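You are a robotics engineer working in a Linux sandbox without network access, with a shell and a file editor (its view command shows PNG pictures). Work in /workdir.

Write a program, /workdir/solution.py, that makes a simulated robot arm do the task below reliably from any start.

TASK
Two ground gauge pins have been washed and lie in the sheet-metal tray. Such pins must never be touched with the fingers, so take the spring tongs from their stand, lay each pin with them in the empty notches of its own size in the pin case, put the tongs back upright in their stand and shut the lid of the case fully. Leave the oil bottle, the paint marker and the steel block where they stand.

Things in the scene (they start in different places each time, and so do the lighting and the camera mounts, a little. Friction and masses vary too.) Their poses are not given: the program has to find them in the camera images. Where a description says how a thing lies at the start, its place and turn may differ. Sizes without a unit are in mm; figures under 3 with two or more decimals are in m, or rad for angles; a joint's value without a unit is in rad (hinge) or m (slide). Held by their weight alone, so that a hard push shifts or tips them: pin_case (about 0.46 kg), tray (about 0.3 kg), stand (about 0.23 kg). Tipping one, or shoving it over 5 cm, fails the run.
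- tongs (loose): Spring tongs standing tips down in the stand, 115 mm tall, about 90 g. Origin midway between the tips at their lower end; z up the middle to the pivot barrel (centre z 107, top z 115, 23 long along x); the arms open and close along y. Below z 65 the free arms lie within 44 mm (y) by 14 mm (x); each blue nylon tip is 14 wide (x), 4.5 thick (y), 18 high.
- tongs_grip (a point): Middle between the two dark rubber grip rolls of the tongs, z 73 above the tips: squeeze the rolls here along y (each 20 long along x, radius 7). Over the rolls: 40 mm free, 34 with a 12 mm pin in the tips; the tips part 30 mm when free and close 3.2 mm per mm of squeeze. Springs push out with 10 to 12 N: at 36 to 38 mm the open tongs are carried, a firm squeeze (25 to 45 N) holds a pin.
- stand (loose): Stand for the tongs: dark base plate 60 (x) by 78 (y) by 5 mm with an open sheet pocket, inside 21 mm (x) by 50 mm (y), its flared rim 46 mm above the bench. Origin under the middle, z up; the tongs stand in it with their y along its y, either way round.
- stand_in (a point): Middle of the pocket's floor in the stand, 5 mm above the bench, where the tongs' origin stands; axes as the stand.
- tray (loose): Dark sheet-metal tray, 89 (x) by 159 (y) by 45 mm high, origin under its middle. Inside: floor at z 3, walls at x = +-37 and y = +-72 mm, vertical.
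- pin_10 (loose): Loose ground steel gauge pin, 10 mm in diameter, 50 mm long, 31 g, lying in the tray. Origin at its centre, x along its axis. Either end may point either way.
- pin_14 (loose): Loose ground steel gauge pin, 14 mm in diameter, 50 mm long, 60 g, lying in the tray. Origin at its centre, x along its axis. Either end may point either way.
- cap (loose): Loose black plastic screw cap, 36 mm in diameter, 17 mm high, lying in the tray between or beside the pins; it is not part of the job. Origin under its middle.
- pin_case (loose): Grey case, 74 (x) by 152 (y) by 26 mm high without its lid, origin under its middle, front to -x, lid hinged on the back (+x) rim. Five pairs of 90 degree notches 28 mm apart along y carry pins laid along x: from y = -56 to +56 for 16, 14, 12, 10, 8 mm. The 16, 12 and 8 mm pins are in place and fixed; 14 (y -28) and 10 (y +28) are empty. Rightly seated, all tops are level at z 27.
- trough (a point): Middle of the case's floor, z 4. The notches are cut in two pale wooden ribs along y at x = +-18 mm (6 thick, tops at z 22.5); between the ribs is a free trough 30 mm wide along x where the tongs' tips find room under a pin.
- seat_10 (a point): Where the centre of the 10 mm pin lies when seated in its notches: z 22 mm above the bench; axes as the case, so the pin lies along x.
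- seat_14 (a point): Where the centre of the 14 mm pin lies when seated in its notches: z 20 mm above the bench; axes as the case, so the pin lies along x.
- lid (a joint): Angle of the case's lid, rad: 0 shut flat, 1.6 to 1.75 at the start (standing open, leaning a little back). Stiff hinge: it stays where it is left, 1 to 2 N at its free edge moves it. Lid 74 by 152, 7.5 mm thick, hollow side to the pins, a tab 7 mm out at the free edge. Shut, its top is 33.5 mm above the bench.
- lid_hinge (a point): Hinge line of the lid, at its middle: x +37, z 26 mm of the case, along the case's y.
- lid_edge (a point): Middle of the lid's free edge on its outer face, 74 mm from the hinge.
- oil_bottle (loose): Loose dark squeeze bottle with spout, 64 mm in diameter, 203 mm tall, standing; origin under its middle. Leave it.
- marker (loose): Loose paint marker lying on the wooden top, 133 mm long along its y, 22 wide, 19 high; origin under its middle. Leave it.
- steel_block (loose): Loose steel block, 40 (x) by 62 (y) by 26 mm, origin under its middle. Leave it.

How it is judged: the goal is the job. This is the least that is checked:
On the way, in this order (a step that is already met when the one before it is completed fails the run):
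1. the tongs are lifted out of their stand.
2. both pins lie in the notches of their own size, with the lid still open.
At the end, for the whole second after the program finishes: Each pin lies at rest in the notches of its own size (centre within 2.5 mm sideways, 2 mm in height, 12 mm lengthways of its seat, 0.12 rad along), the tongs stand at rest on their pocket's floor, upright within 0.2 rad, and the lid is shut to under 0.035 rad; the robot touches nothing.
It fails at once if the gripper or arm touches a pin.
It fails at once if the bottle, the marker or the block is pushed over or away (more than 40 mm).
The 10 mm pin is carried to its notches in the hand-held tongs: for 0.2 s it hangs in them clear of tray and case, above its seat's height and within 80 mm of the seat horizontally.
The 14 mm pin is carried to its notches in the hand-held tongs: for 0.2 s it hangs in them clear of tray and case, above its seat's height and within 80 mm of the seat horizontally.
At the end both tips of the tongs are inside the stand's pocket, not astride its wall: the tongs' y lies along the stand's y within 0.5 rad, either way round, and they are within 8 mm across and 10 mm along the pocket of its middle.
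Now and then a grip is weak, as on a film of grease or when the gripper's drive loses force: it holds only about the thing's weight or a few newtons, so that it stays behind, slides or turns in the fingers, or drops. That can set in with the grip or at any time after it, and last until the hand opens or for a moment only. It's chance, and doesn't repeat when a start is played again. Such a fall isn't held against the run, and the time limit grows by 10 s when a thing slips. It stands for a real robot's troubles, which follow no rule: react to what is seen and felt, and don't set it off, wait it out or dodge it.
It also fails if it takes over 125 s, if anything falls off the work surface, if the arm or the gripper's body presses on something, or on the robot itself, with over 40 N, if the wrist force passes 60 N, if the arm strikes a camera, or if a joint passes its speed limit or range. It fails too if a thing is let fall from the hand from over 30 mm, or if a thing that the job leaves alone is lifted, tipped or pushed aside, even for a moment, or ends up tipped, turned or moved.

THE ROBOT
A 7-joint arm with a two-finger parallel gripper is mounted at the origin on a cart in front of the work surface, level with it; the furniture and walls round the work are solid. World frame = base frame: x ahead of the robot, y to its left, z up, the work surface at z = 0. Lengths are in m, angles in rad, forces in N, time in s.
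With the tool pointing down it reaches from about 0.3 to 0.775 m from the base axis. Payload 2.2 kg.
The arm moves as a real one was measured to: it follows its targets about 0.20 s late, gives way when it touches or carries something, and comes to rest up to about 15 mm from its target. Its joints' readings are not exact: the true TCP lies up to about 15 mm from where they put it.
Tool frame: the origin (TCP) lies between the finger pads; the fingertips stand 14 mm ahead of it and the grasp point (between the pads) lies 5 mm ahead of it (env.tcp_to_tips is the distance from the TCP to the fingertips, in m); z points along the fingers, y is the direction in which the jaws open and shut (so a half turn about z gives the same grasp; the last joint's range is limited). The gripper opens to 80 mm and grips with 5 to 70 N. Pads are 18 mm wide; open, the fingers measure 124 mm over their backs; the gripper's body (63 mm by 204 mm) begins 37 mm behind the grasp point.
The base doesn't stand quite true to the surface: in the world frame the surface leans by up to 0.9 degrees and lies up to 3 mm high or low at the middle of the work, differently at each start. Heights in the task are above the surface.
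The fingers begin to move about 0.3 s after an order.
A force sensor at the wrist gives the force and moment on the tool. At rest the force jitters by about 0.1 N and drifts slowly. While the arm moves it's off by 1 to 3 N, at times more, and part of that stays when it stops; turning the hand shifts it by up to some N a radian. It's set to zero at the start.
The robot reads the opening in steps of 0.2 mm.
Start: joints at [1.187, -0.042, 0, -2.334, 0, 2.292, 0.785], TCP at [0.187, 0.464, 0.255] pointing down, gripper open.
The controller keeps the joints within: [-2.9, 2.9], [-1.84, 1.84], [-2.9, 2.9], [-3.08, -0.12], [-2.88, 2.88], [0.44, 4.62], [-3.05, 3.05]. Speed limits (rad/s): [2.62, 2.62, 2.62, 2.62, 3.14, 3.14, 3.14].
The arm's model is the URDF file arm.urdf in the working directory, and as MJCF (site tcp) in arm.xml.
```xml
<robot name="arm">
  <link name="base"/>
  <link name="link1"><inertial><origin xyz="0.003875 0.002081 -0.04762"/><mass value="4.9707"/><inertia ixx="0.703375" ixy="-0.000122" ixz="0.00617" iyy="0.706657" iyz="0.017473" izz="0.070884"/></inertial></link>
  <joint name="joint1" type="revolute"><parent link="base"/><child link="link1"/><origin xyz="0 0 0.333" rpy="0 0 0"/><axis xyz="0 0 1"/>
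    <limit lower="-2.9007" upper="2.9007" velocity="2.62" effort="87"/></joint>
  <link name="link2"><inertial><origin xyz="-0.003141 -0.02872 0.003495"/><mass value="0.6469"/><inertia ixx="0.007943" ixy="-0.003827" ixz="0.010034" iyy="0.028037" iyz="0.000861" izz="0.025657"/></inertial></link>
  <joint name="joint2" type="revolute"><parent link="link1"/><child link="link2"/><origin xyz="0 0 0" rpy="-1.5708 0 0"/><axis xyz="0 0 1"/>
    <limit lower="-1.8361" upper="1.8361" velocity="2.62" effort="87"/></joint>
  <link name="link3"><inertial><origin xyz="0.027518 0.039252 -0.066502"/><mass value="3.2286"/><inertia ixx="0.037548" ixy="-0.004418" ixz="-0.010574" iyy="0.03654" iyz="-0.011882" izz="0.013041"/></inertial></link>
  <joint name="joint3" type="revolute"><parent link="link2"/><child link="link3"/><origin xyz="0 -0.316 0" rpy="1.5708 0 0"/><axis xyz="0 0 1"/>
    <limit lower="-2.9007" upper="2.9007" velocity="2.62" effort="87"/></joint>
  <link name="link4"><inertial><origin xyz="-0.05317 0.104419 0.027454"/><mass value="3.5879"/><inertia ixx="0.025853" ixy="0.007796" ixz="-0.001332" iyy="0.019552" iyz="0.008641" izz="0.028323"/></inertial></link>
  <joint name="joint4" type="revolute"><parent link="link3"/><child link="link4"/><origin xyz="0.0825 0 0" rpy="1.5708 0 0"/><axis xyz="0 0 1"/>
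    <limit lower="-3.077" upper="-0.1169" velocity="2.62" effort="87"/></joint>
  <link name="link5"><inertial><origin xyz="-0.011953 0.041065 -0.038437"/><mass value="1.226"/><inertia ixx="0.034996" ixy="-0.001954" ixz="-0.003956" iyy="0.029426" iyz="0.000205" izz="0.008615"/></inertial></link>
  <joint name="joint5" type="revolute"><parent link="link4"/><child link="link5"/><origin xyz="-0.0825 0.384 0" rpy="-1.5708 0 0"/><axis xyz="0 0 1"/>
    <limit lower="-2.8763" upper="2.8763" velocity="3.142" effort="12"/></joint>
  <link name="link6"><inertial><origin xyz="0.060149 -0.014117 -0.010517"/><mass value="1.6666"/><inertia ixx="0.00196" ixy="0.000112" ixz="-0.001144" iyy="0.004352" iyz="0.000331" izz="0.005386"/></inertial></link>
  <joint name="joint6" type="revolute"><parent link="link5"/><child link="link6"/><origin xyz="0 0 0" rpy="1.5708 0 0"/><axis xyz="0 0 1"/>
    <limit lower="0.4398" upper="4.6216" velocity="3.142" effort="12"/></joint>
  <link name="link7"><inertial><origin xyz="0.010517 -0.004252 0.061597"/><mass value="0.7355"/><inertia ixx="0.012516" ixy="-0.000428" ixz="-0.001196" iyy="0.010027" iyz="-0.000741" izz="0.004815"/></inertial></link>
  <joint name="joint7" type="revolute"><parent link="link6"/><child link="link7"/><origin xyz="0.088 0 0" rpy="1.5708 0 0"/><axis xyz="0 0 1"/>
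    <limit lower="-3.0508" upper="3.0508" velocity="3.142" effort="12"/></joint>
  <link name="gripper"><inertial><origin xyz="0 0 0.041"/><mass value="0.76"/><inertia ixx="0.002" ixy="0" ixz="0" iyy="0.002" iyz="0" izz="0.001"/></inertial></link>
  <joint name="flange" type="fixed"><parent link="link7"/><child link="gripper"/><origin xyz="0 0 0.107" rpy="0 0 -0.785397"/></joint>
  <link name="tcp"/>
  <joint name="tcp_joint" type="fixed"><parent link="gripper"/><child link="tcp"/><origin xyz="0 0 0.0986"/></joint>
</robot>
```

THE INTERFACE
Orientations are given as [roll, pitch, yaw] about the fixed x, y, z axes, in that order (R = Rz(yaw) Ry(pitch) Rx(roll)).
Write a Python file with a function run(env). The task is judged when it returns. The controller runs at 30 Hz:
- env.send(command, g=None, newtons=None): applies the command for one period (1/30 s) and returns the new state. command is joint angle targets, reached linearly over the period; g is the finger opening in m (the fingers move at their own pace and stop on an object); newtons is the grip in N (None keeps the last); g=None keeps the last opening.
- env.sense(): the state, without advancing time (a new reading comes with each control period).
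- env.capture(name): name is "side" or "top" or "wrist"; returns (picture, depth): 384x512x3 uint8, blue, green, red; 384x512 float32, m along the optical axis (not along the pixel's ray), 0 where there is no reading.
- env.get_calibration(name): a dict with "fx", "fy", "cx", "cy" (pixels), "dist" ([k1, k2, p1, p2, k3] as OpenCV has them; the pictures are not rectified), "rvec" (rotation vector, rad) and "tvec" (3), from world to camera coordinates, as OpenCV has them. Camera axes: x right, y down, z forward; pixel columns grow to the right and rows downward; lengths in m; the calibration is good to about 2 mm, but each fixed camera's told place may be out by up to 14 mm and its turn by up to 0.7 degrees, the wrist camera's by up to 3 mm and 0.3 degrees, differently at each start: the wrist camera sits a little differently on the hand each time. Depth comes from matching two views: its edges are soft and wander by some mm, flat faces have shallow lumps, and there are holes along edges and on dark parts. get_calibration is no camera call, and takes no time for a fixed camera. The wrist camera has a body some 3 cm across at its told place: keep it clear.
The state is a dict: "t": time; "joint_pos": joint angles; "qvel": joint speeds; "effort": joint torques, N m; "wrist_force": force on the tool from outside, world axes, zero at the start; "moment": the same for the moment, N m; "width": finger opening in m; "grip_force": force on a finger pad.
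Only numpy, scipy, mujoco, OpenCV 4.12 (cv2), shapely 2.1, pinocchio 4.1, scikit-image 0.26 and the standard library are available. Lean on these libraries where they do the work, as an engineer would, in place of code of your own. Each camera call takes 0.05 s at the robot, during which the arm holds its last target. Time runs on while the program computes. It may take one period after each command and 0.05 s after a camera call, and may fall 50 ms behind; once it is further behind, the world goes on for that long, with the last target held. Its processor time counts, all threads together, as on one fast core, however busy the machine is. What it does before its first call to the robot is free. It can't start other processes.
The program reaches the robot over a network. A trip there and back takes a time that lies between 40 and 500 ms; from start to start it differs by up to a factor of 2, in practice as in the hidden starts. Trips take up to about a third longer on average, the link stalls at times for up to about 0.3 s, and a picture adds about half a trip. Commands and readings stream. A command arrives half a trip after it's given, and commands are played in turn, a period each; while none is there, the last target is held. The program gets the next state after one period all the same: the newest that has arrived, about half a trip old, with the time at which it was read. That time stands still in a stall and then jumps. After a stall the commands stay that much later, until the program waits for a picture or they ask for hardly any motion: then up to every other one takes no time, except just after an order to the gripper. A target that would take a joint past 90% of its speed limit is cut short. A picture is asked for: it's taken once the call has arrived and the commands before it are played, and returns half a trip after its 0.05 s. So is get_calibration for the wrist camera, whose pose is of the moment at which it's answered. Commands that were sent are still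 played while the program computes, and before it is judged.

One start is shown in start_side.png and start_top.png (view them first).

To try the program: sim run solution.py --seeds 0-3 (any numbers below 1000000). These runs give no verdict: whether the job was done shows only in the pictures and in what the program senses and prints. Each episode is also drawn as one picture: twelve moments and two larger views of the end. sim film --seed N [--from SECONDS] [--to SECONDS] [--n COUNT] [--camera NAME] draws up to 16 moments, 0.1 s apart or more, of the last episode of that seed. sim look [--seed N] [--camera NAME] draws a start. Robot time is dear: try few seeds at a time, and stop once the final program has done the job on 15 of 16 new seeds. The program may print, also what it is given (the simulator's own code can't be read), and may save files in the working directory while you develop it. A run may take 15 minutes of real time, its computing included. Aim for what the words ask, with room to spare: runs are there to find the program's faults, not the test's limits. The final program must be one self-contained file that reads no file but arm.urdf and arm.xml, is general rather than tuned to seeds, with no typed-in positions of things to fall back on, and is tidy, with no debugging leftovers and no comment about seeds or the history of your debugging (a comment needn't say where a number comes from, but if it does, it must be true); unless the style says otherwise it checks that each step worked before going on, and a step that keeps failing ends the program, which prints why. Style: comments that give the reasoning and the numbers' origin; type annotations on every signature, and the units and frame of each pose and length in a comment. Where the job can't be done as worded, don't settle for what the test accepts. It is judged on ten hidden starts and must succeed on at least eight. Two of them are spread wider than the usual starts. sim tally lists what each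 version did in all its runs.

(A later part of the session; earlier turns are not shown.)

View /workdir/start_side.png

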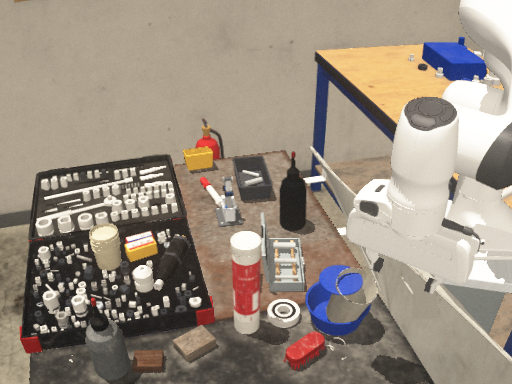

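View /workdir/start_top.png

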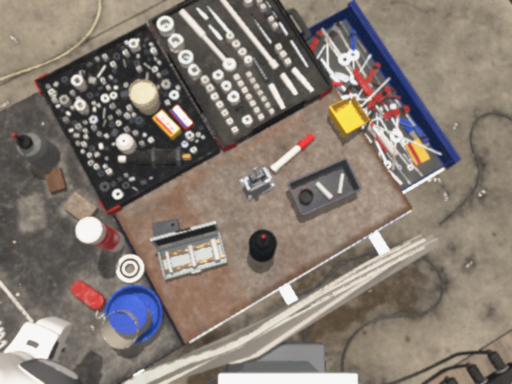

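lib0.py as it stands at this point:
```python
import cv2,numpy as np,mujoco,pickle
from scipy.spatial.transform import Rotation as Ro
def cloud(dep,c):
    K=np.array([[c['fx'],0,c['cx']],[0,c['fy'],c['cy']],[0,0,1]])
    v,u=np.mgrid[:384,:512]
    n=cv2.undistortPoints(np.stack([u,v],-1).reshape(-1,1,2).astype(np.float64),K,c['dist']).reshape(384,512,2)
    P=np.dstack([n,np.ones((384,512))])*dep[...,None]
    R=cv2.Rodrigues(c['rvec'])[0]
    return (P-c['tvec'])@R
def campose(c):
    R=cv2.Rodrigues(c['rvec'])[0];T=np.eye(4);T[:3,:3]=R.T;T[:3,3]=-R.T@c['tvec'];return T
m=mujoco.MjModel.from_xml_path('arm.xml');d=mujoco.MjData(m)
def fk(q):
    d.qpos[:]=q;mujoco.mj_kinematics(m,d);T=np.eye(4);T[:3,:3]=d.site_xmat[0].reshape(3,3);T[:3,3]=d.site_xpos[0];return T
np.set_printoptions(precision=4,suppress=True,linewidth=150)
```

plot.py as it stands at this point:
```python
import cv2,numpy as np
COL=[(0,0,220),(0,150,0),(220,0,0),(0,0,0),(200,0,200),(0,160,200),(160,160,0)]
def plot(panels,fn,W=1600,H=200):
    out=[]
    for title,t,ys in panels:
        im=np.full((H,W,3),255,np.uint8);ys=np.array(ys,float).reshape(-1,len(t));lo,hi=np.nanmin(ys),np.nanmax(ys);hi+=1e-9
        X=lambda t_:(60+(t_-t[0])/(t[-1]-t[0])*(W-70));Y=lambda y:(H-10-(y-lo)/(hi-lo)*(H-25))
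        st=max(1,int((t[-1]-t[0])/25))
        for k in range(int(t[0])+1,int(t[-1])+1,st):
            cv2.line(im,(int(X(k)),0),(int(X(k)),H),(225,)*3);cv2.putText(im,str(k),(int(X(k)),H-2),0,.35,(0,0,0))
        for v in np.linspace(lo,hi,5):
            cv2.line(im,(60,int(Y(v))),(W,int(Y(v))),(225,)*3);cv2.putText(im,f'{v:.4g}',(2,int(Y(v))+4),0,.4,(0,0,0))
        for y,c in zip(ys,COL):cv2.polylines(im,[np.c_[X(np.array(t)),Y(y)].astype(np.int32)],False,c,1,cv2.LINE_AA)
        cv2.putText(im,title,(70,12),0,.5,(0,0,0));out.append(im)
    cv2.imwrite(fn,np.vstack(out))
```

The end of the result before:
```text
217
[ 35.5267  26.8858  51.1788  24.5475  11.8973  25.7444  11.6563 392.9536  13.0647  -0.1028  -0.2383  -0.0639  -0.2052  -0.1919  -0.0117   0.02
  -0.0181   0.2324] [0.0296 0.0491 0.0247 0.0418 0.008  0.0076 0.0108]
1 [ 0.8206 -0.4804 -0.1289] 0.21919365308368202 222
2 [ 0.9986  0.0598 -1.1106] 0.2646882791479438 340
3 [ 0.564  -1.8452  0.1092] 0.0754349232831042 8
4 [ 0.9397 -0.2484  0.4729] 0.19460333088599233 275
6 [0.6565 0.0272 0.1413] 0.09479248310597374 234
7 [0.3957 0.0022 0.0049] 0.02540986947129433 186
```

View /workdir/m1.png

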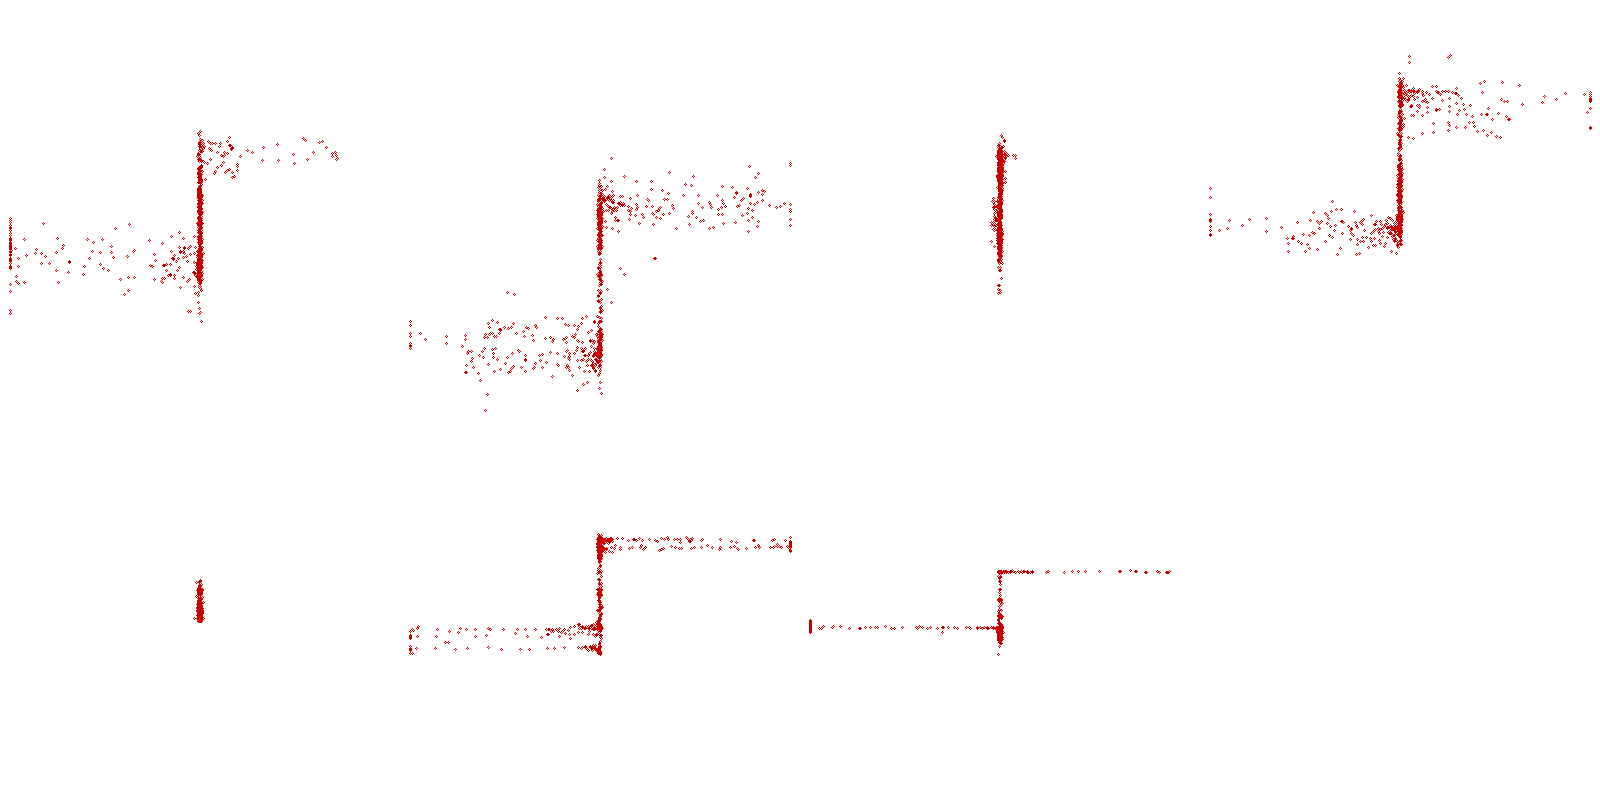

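```bash
cd /workdir; mkdir -p data/top; cat > probe2.py <<'E'
import pickle, os
def run(env):
    a=env.capture('top');c=env.get_calibration('top');t=env.sense()['t']
    n=len(os.listdir('data/top'))
    import zlib
    h=zlib.crc32(a[1].tobytes())
    pickle.dump((a,c),open(f'data/top/{h}.pkl','wb'));print('top',h,t)
E
sim run probe2.py --seeds 0-23 > data/top.txt; grep -E "^seed.*ran|top " data/top.txt | paste - - | head -30; ls data/top | wc -l
```

```text
seed 0: ran (1.78 s, 0.07 s of it while the program computed)	    top 1882315657 0.3667
seed 1: ran (1.8 s, 0.05 s of it while the program computed)	    top 1102271639 0.3667
seed 2: ran (1.68 s, 0.07 s of it while the program computed)	    top 733300411 0.2917
seed 3: ran (1.77 s)	    top 3097868118 0.3333
seed 4: ran (1.66 s)	    top 3387981644 0.25
seed 5: ran (1.73 s)	    top 1318796068 0.2833
seed 6: ran (1.75 s, 0.05 s of it while the program computed)	    top 3892009321 0.2833
seed 7: ran (1.74 s)	    top 1669810157 0.3
seed 8: ran (1.72 s)	    top 706064422 0.2833
seed 9: ran (1.73 s)	    top 1137122792 0.3083
seed 10: ran (1.77 s)	    top 2503535686 0.3333
seed 11: ran (1.69 s, 0.05 s of it while the program computed)	    top 3014489147 0.2333
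seed 12: ran (1.64 s)	    top 858120460 0.2417
seed 13: ran (1.68 s)	    top 1941066325 0.275
seed 14: ran (1.77 s)	    top 3076806698 0.325
seed 15: ran (1.67 s)	    top 3531930554 0.2667
seed 16: ran (1.81 s)	    top 4104216468 0.3417
seed 17: ran (1.82 s)	    top 2781861131 0.375
seed 18: ran (1.65 s)	    top 3807119017 0.2583
seed 19: ran (1.77 s)	    top 1567235858 0.3417
seed 20: ran (1.8 s)	    top 1779518785 0.3417
seed 21: ran (1.67 s)	    top 129818657 0.2667
seed 22: ran (1.7 s)	    top 4294690618 0.2833
seed 23: ran (1.77 s)	    top 2676222682 0.325
24
```

```bash
cd /workdir; i=0; for h in $(grep "top " data/top.txt | awk '{print $2}'); do mv data/top/$h.pkl data/top/s$i.pkl; i=$((i+1)); done
cat > a4.py <<'E'
from lib0 import *
A=[];B=[]
for s in range(24):
    (im,dep),c=pickle.load(open(f'data/top/s{s}.pkl','rb'))
    P=cloud(dep,c);h=cv2.applyColorMap(np.clip((P[...,2]+.03)/.2*255,0,255).astype(np.uint8),cv2.COLORMAP_TURBO);h[dep==0]=0
    for L,x in ((A,im),(B,h)):
        x=cv2.resize(x[100:340,90:420],None,fx=1.2,fy=1.2);cv2.putText(x,str(s),(5,20),0,.7,(0,255,255),2);L.append(x)
for L,f in ((A,'m1.png'),(B,'m2.png')):cv2.imwrite(f,np.vstack([np.hstack(L[i:i+4]) for i in range(0,24,4)]))
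E
python a4.py
```

View /workdir/m1.png

View /workdir/m2.png

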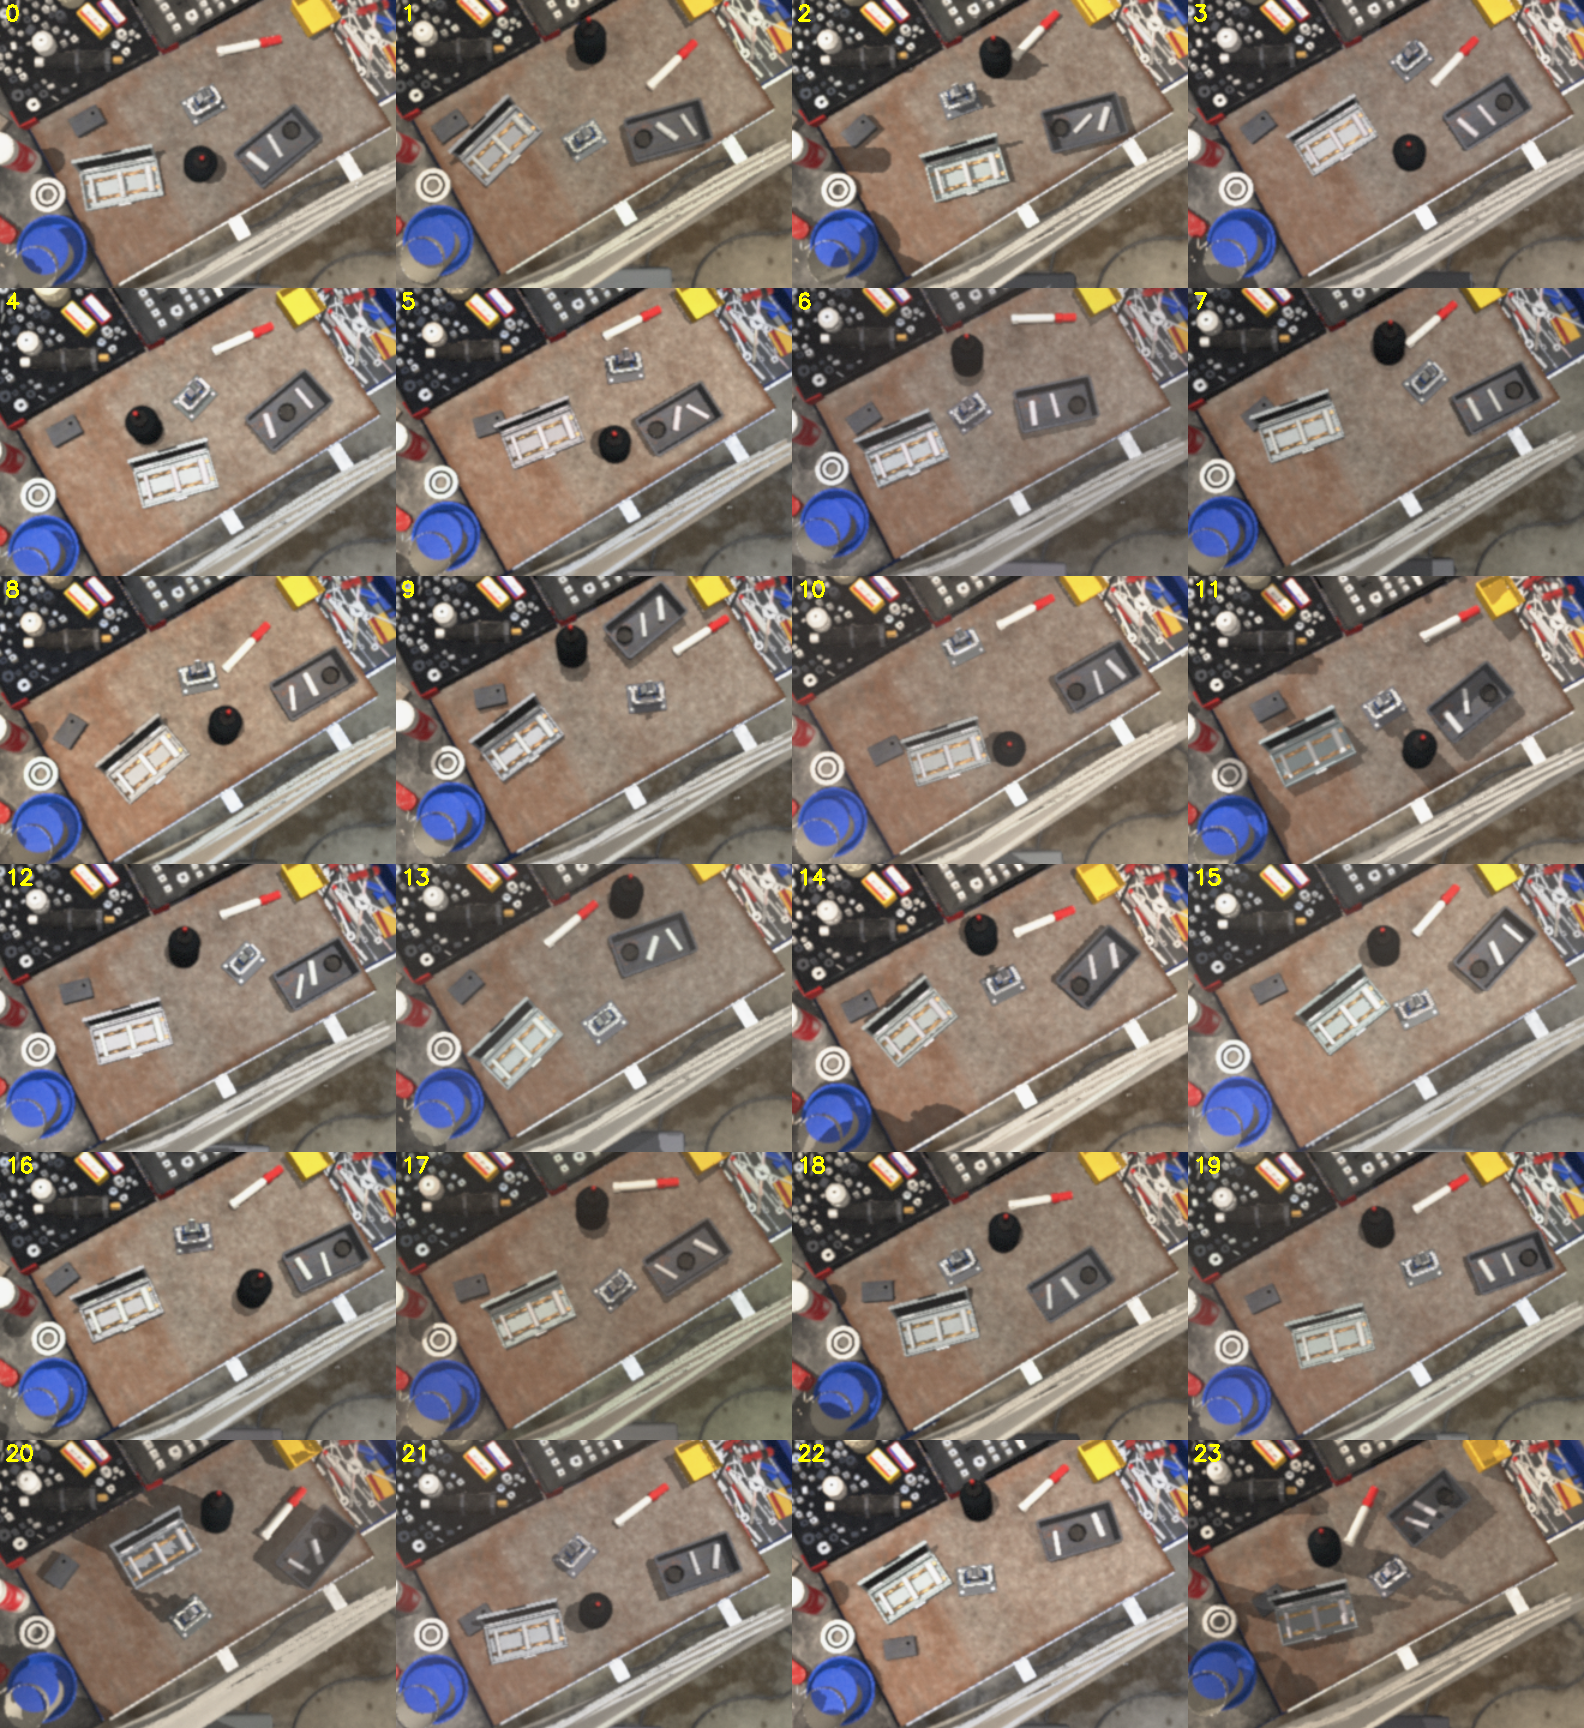

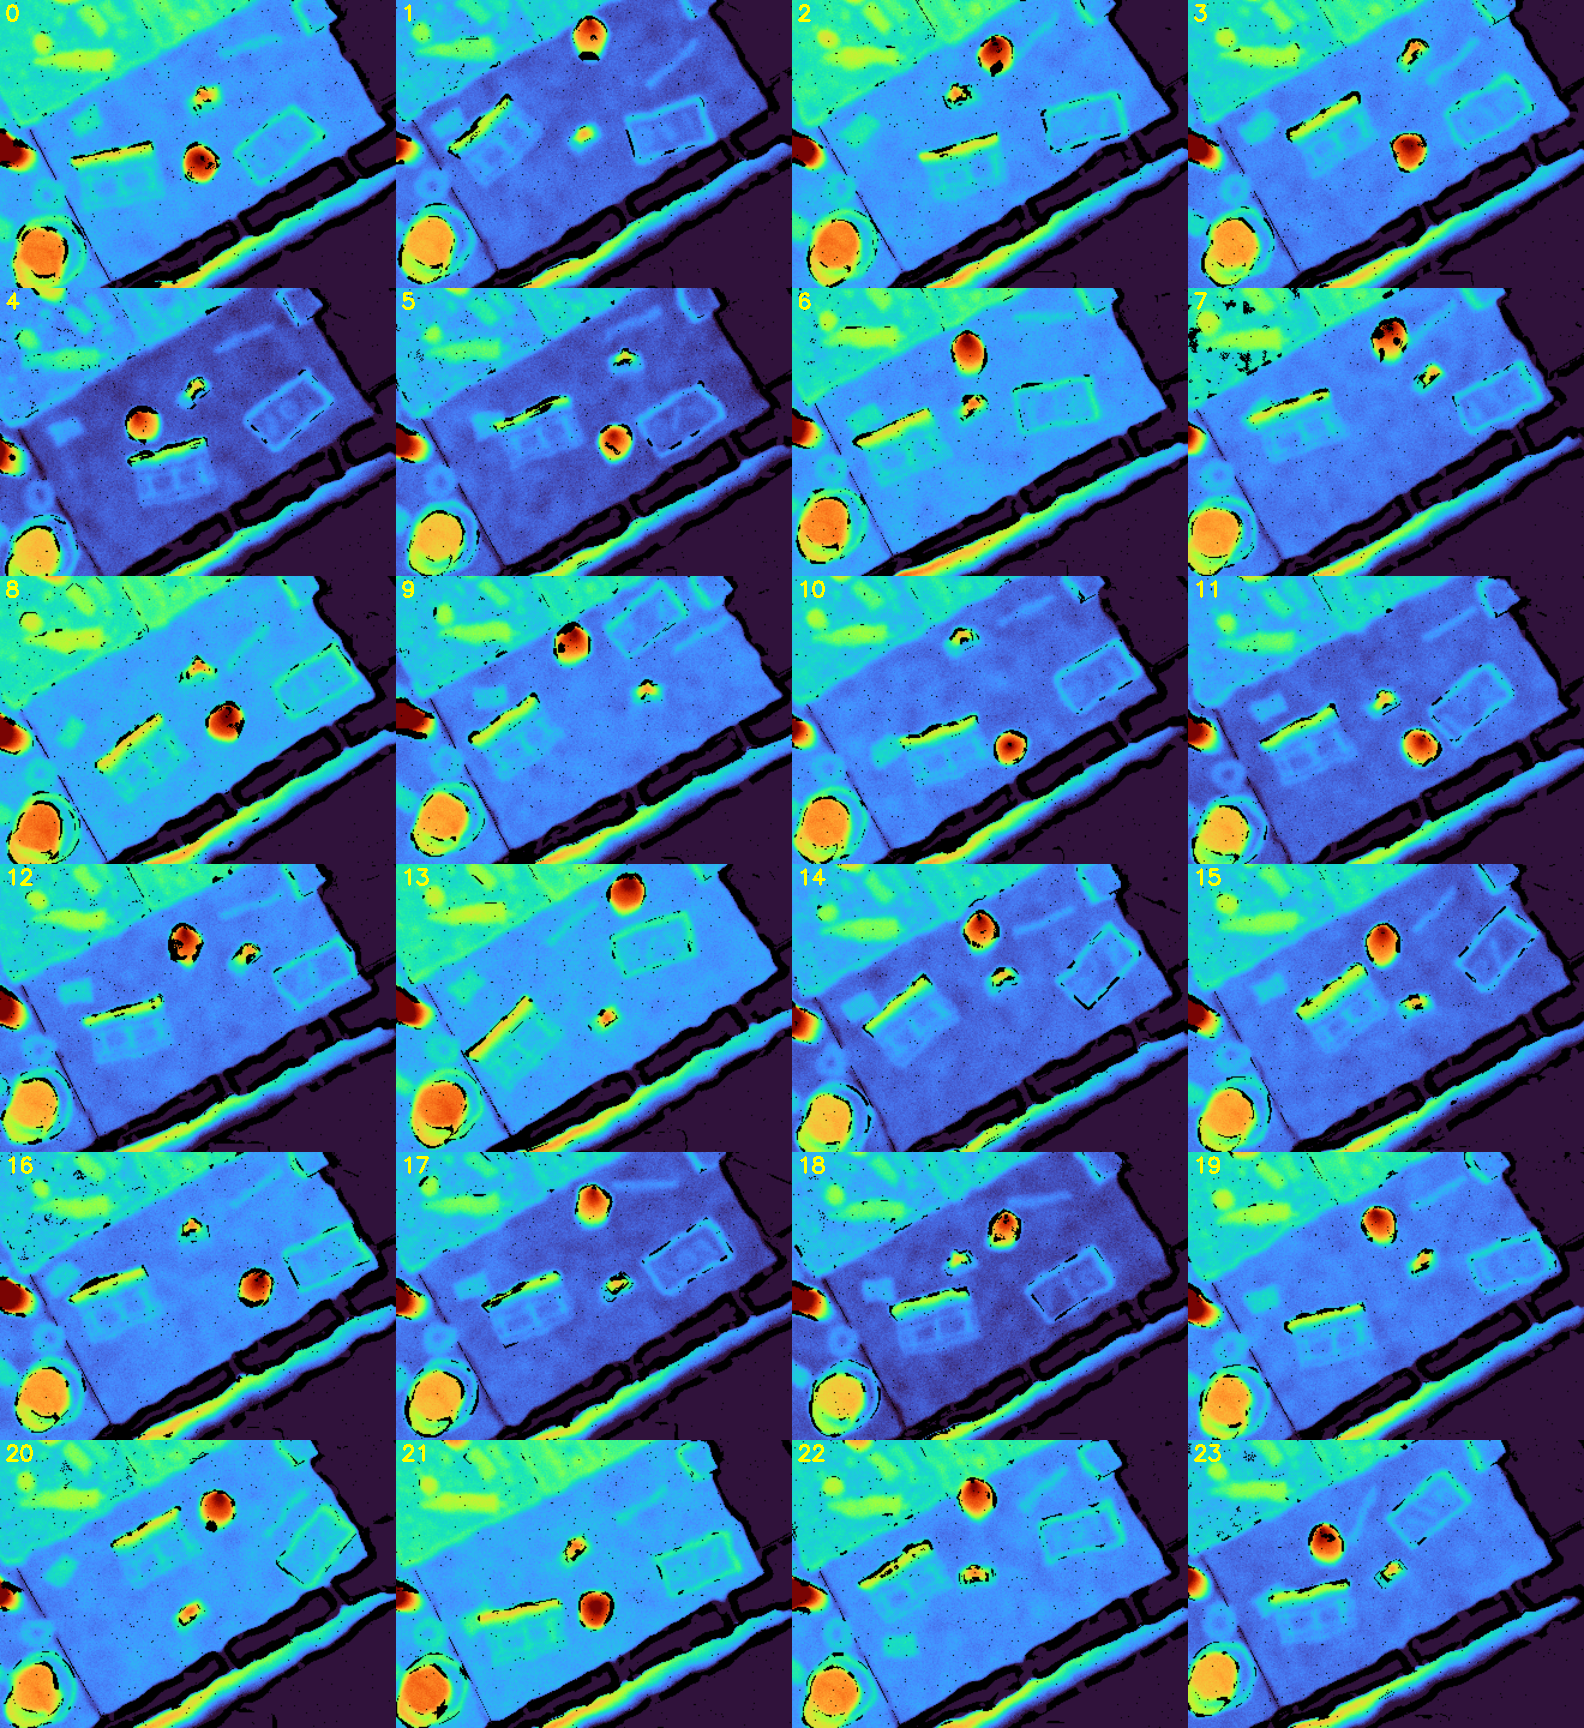

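```bash
cd /workdir; cat > a5.py <<'E'
from lib0 import *
log,pics=pickle.load(open('data/p1.pkl','rb'))
def level(P):
    p=P[::4,::4].reshape(-1,3);p=p[np.abs(p[:,2])<.03];c=np.array([0,0,np.median(p[:,2])])
    for tol in (.012,.006,.003,.002,.0015):
        A=np.c_[p[:,:2],np.ones(len(p))];k=np.abs(A@c-p[:,2])<tol;c=np.linalg.lstsq(A[k],p[k,2],rcond=None)[0]
    print('plane',c,(A@c-p[:,2])[k].std(),k.mean())
    n=np.r_[-c[:2],1];n/=np.linalg.norm(n);R=Ro.align_vectors([n],[[0,0,1]])[0].as_matrix()
    return (P-[0,0,c[2]])@R
def scat(p,col,ax,c,S=5,N=800):
    im=np.full((N,N,3),90,np.uint8);im[:, :, 0]=140
    for g in range(-200,200,10):
        cv2.line(im,(N//2+g*S,0),(N//2+g*S,N),(150,110,110) if g%50 else (0,200,0));cv2.line(im,(0,N//2+g*S),(N,N//2+g*S),(150,110,110) if g%50 else (0,200,0))
    for a,b in zip(p,col):cv2.circle(im,(int(N/2+(a[ax[0]]-c[0])*1e3*S),int(N/2-(a[ax[1]]-c[1])*1e3*S)),1,[int(x) for x in b],-1)
    return im
L=[]
for (im,dep),c,s,k in pics[:6]:
    P=level(cloud(dep,c));ok=dep>.125 if len(L)!=4 else dep>.11
    L.append((P[ok],im[ok]))
def loc(i,x,y,yaw,r):
    p,col=L[i];p=(p-[x,y,0])@Ro.from_euler('z',yaw).as_matrix();k=(np.abs(p[:,0])<r[0])&(np.abs(p[:,1])<r[1]);p,col=p[k],col[k];o=np.argsort(p[:,2]);return p[o],col[o]
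p,col=loc(2,.418,.232,.2,(.08,.08));a=[scat(p,col,(1,0),(0,0)),scat(p,col,(0,2),(0,.05))]
k=np.abs(p[:,0])<.01;a.append(scat(p[k],col[k],(1,2),(0,.05)))
p,col=loc(4,.578,.075,.5,(.045,.045));b=[scat(p,col,(1,0),(0,0)),scat(p,col,(0,2),(0,.05)),scat(p,col,(1,2),(0,.05))]
cv2.imwrite('m1.png',cv2.resize(np.vstack([np.hstack(a),np.hstack(b)]),None,fx=.8,fy=.8,interpolation=cv2.INTER_AREA))
a=[]
for i in (0,5):
    p,col=loc(i,.45,.07,0,(.05,.05));col=col*0+255;a+=[scat(p,col,(0,2),(0,.1),3),scat(p,col,(1,2),(0,.1),3)]
p,col=loc(5,.49,-.08,.7,(.08,.1));a+=[scat(p,col,(1,0),(0,0),4),scat(p,col,(1,2),(0,0),4)]
cv2.imwrite('m2.png',cv2.resize(np.vstack([np.hstack(a[:3]),np.hstack(a[3:])]),None,fx=.8,fy=.8,interpolation=cv2.INTER_AREA))
E
python a5.py
```

View /workdir/m1.png

View /workdir/m2.png

```text
plane [ 0.0256 -0.0064  0.001 ] 0.0007105211658974601 0.6755741730463671
plane [ 0.0257 -0.0009  0.0011] 0.0006599850379383695 0.7004766949152542
plane [0.025  0.002  0.0006] 0.0006390869523230962 0.6086418054217696
plane [ 0.0245 -0.0108 -0.0014] 0.0006828076776490619 0.7434788484930396
plane [ 0.0243 -0.0096 -0.0017] 0.0006321705244520287 0.8088583342725121
plane [ 0.0194 -0.0139 -0.0011] 0.0006526042235911675 0.7415912467918412
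```

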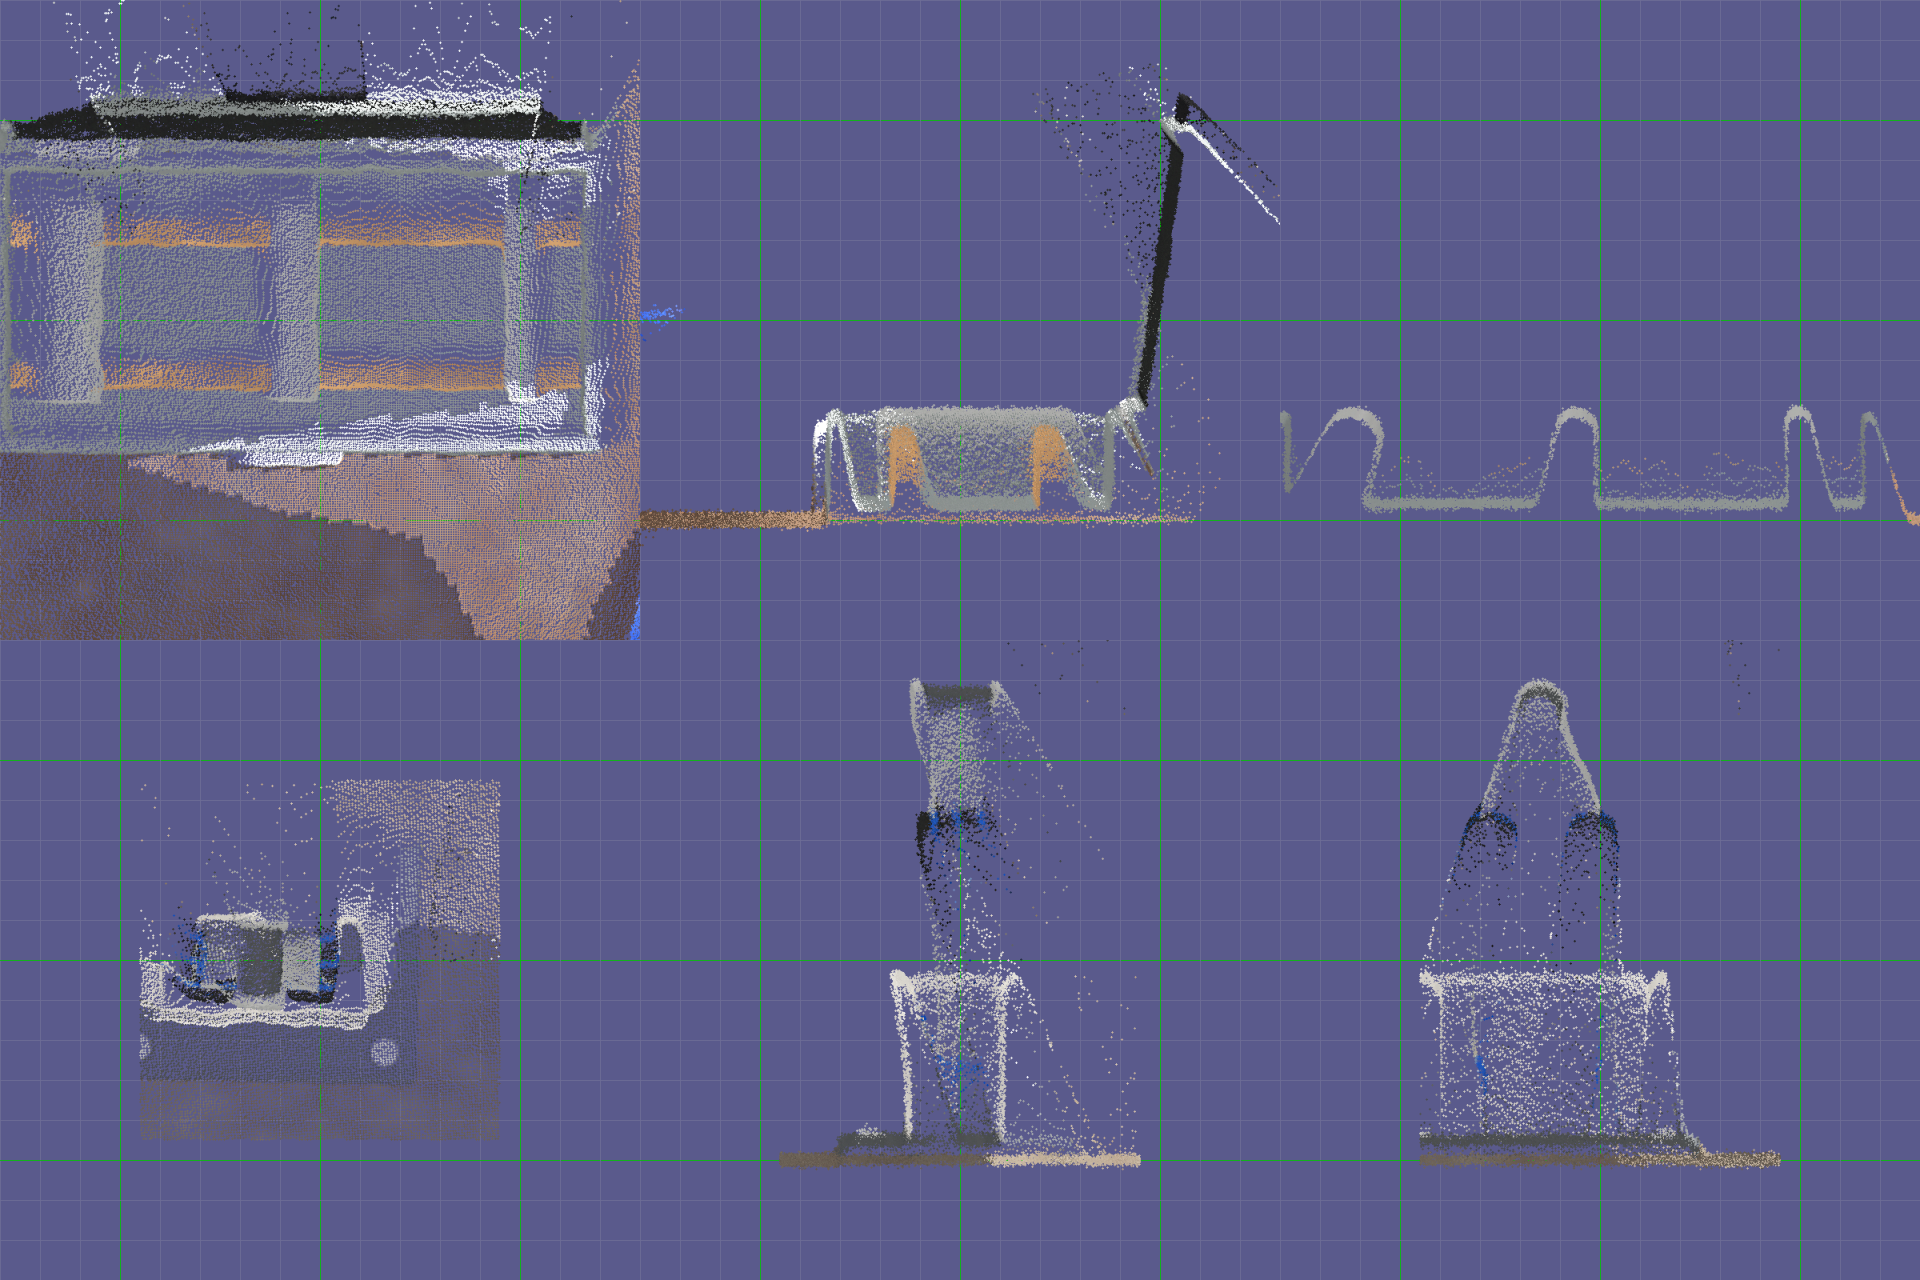

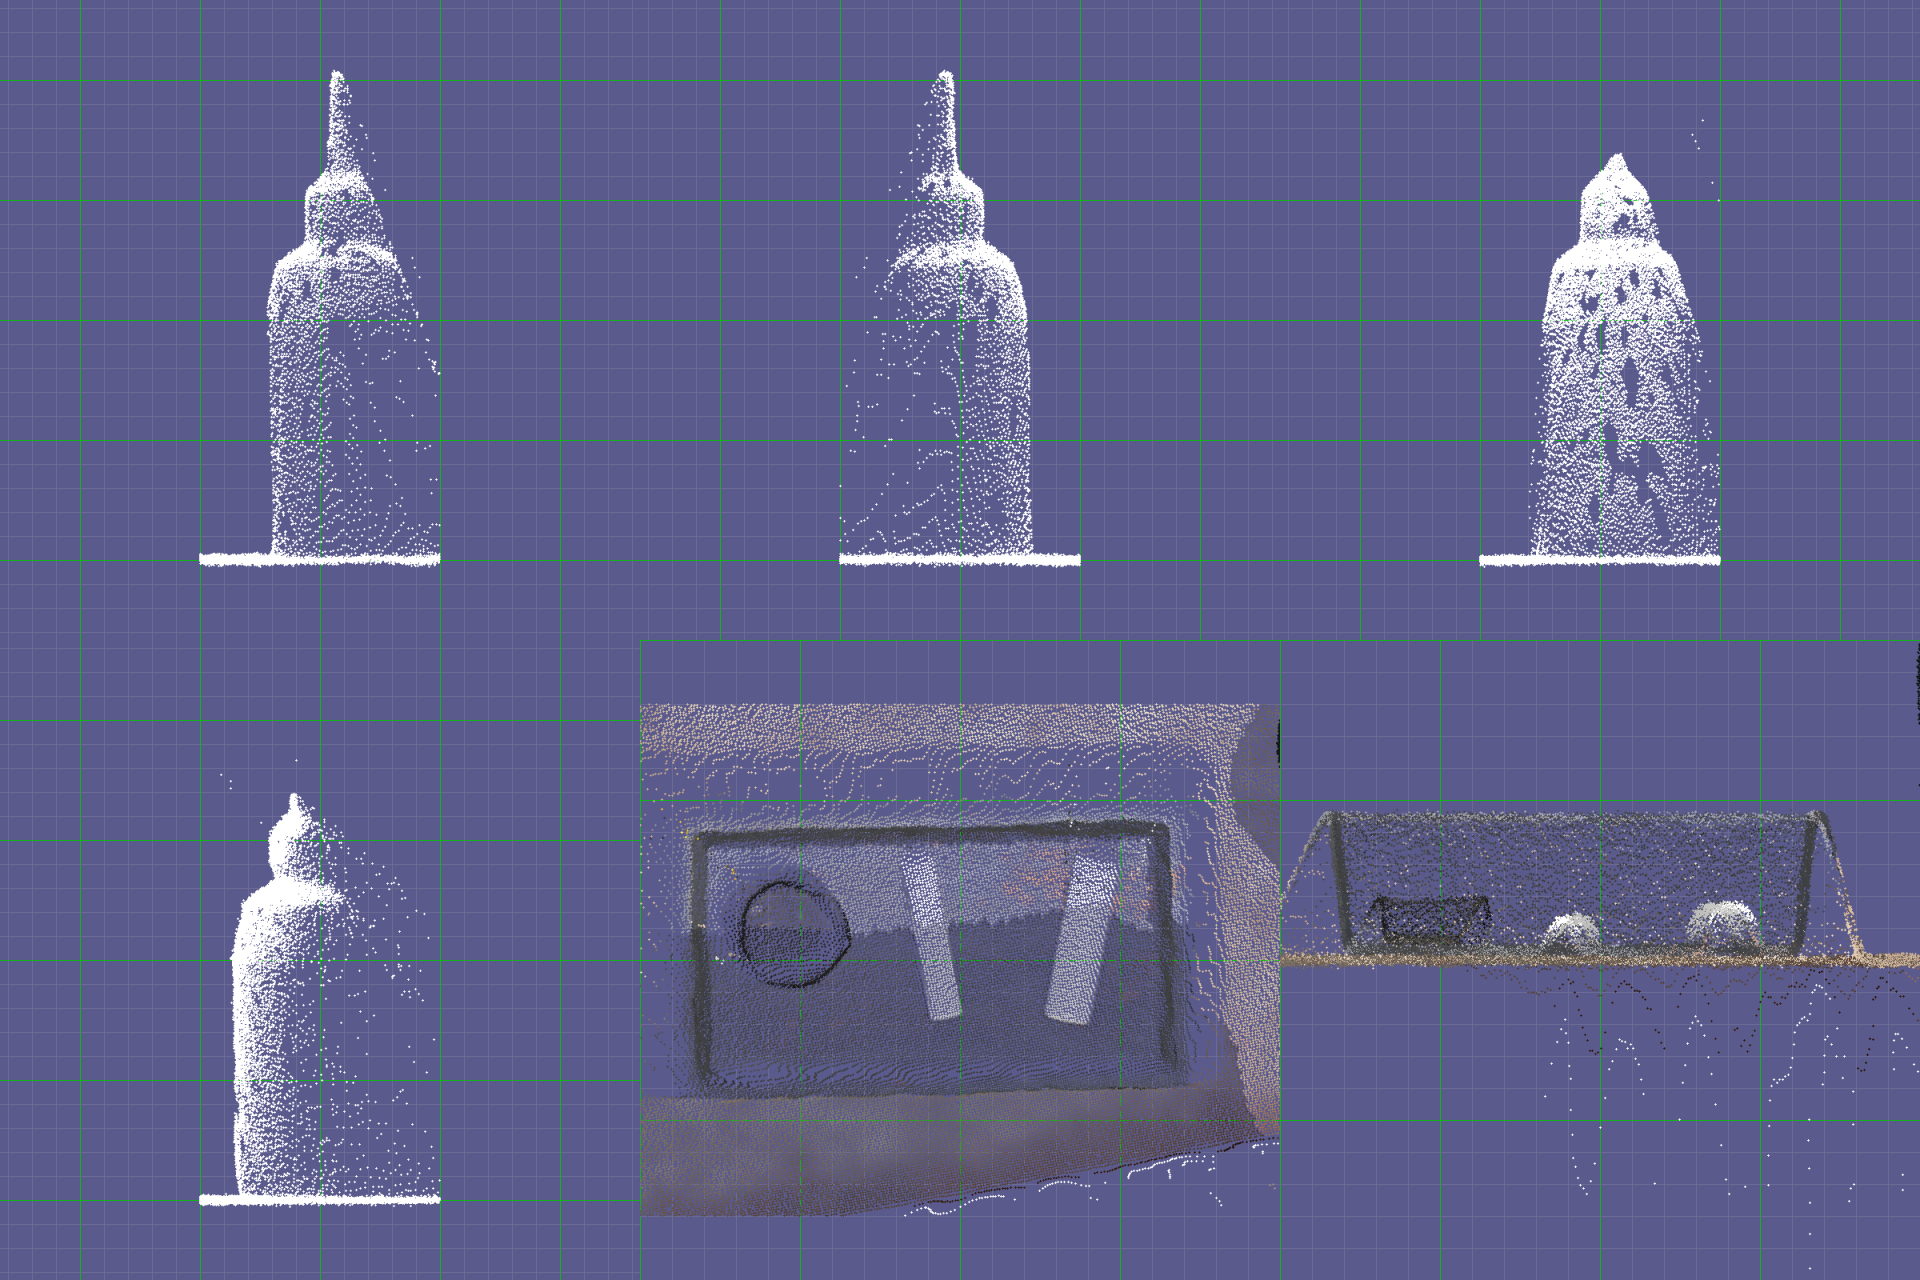

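```bash
cd /workdir; cat > fake.py <<'E'
import numpy as np, mujoco
KQ=np.array([40,30,50,25,35,25,10.]);KQD=np.array([4,6,5,5,3,2,1.]);KX=np.array([400.]*3+[15]*3);KXD=np.array([37.]*3+[2]*3)
class Fake:
    def __init__(s,trip=.26,fr=(.85,1.0,.6,.95,.65,.65,.4),load=.2,q0=(1.187,-.042,0,-2.334,0,2.292,.785),extra=.03):
        s.m=mujoco.MjModel.from_xml_path('arm.xml');s.d=mujoco.MjData(s.m);s.m.opt.timestep=1/600;s.m.dof_frictionloss[:]=fr;s.m.opt.noslip_iterations=3
        s.d.qpos[:]=q0;s.cmds=[np.array(q0)];s.trip=trip;s.hist=[];s.load=load;s.extra=extra;s.rng=np.random.default_rng(0);mujoco.mj_forward(s.m,s.d);s.tau=np.zeros(7);s.rec()
    def rec(s):s.hist.append(dict(t=s.d.time,joint_pos=s.d.qpos+s.rng.normal(0,3e-5,7),qvel=s.d.qvel+s.rng.normal(0,3e-3,7),effort=s.tau.copy(),wrist_force=np.zeros(3),moment=np.zeros(3),width=.08,grip_force=0))
    def sense(s):return s.hist[max(0,len(s.hist)-1-int(s.trip/2*120))]
    def send(s,q,g=None,newtons=None):
        s.cmds.append(np.array(q));m,d=s.m,s.d;J=np.zeros((6,7))
        for i in range(20):
            u=max(0,(d.time-s.trip/2-s.extra)*30);k=int(u);c=s.cmds[k]+(s.cmds[min(k+1,len(s.cmds)-1)]-s.cmds[k])*(u-k)
            mujoco.mj_step1(m,d);mujoco.mj_jacBody(m,d,J[:3],J[3:],8)
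            s.tau=(np.diag(KQ)+J.T@(KX[:,None]*J))@(c-d.qpos)-(np.diag(KQD)+J.T@(KXD[:,None]*J))@d.qvel+d.qfrc_bias
            d.qfrc_applied[:]=s.tau-J[2]*s.load*9.81;mujoco.mj_step2(m,d)
            if i%5==4:s.rec()
        return s.sense()
if __name__=='__main__':
    from lib0 import *
    from plot import plot
    log,pics=pickle.load(open('data/p1.pkl','rb'))
    f=Fake();n=len(log);S=np.array([f.send(l[0].clip(-3.05,3.05))['joint_pos'] for l in log]);Q=np.array([l[4]['joint_pos'] for l in log]);C=np.array([l[0] for l in log]);t=np.arange(n)/30
    plot([(f'j{j+1}',t,[(C-Q)[:,j].clip(-.15,.15)*1e3,(C-S)[:,j].clip(-.15,.15)*1e3]) for j in range(7)],'m1.png')
E
python fake.py
```

View /workdir/m1.png

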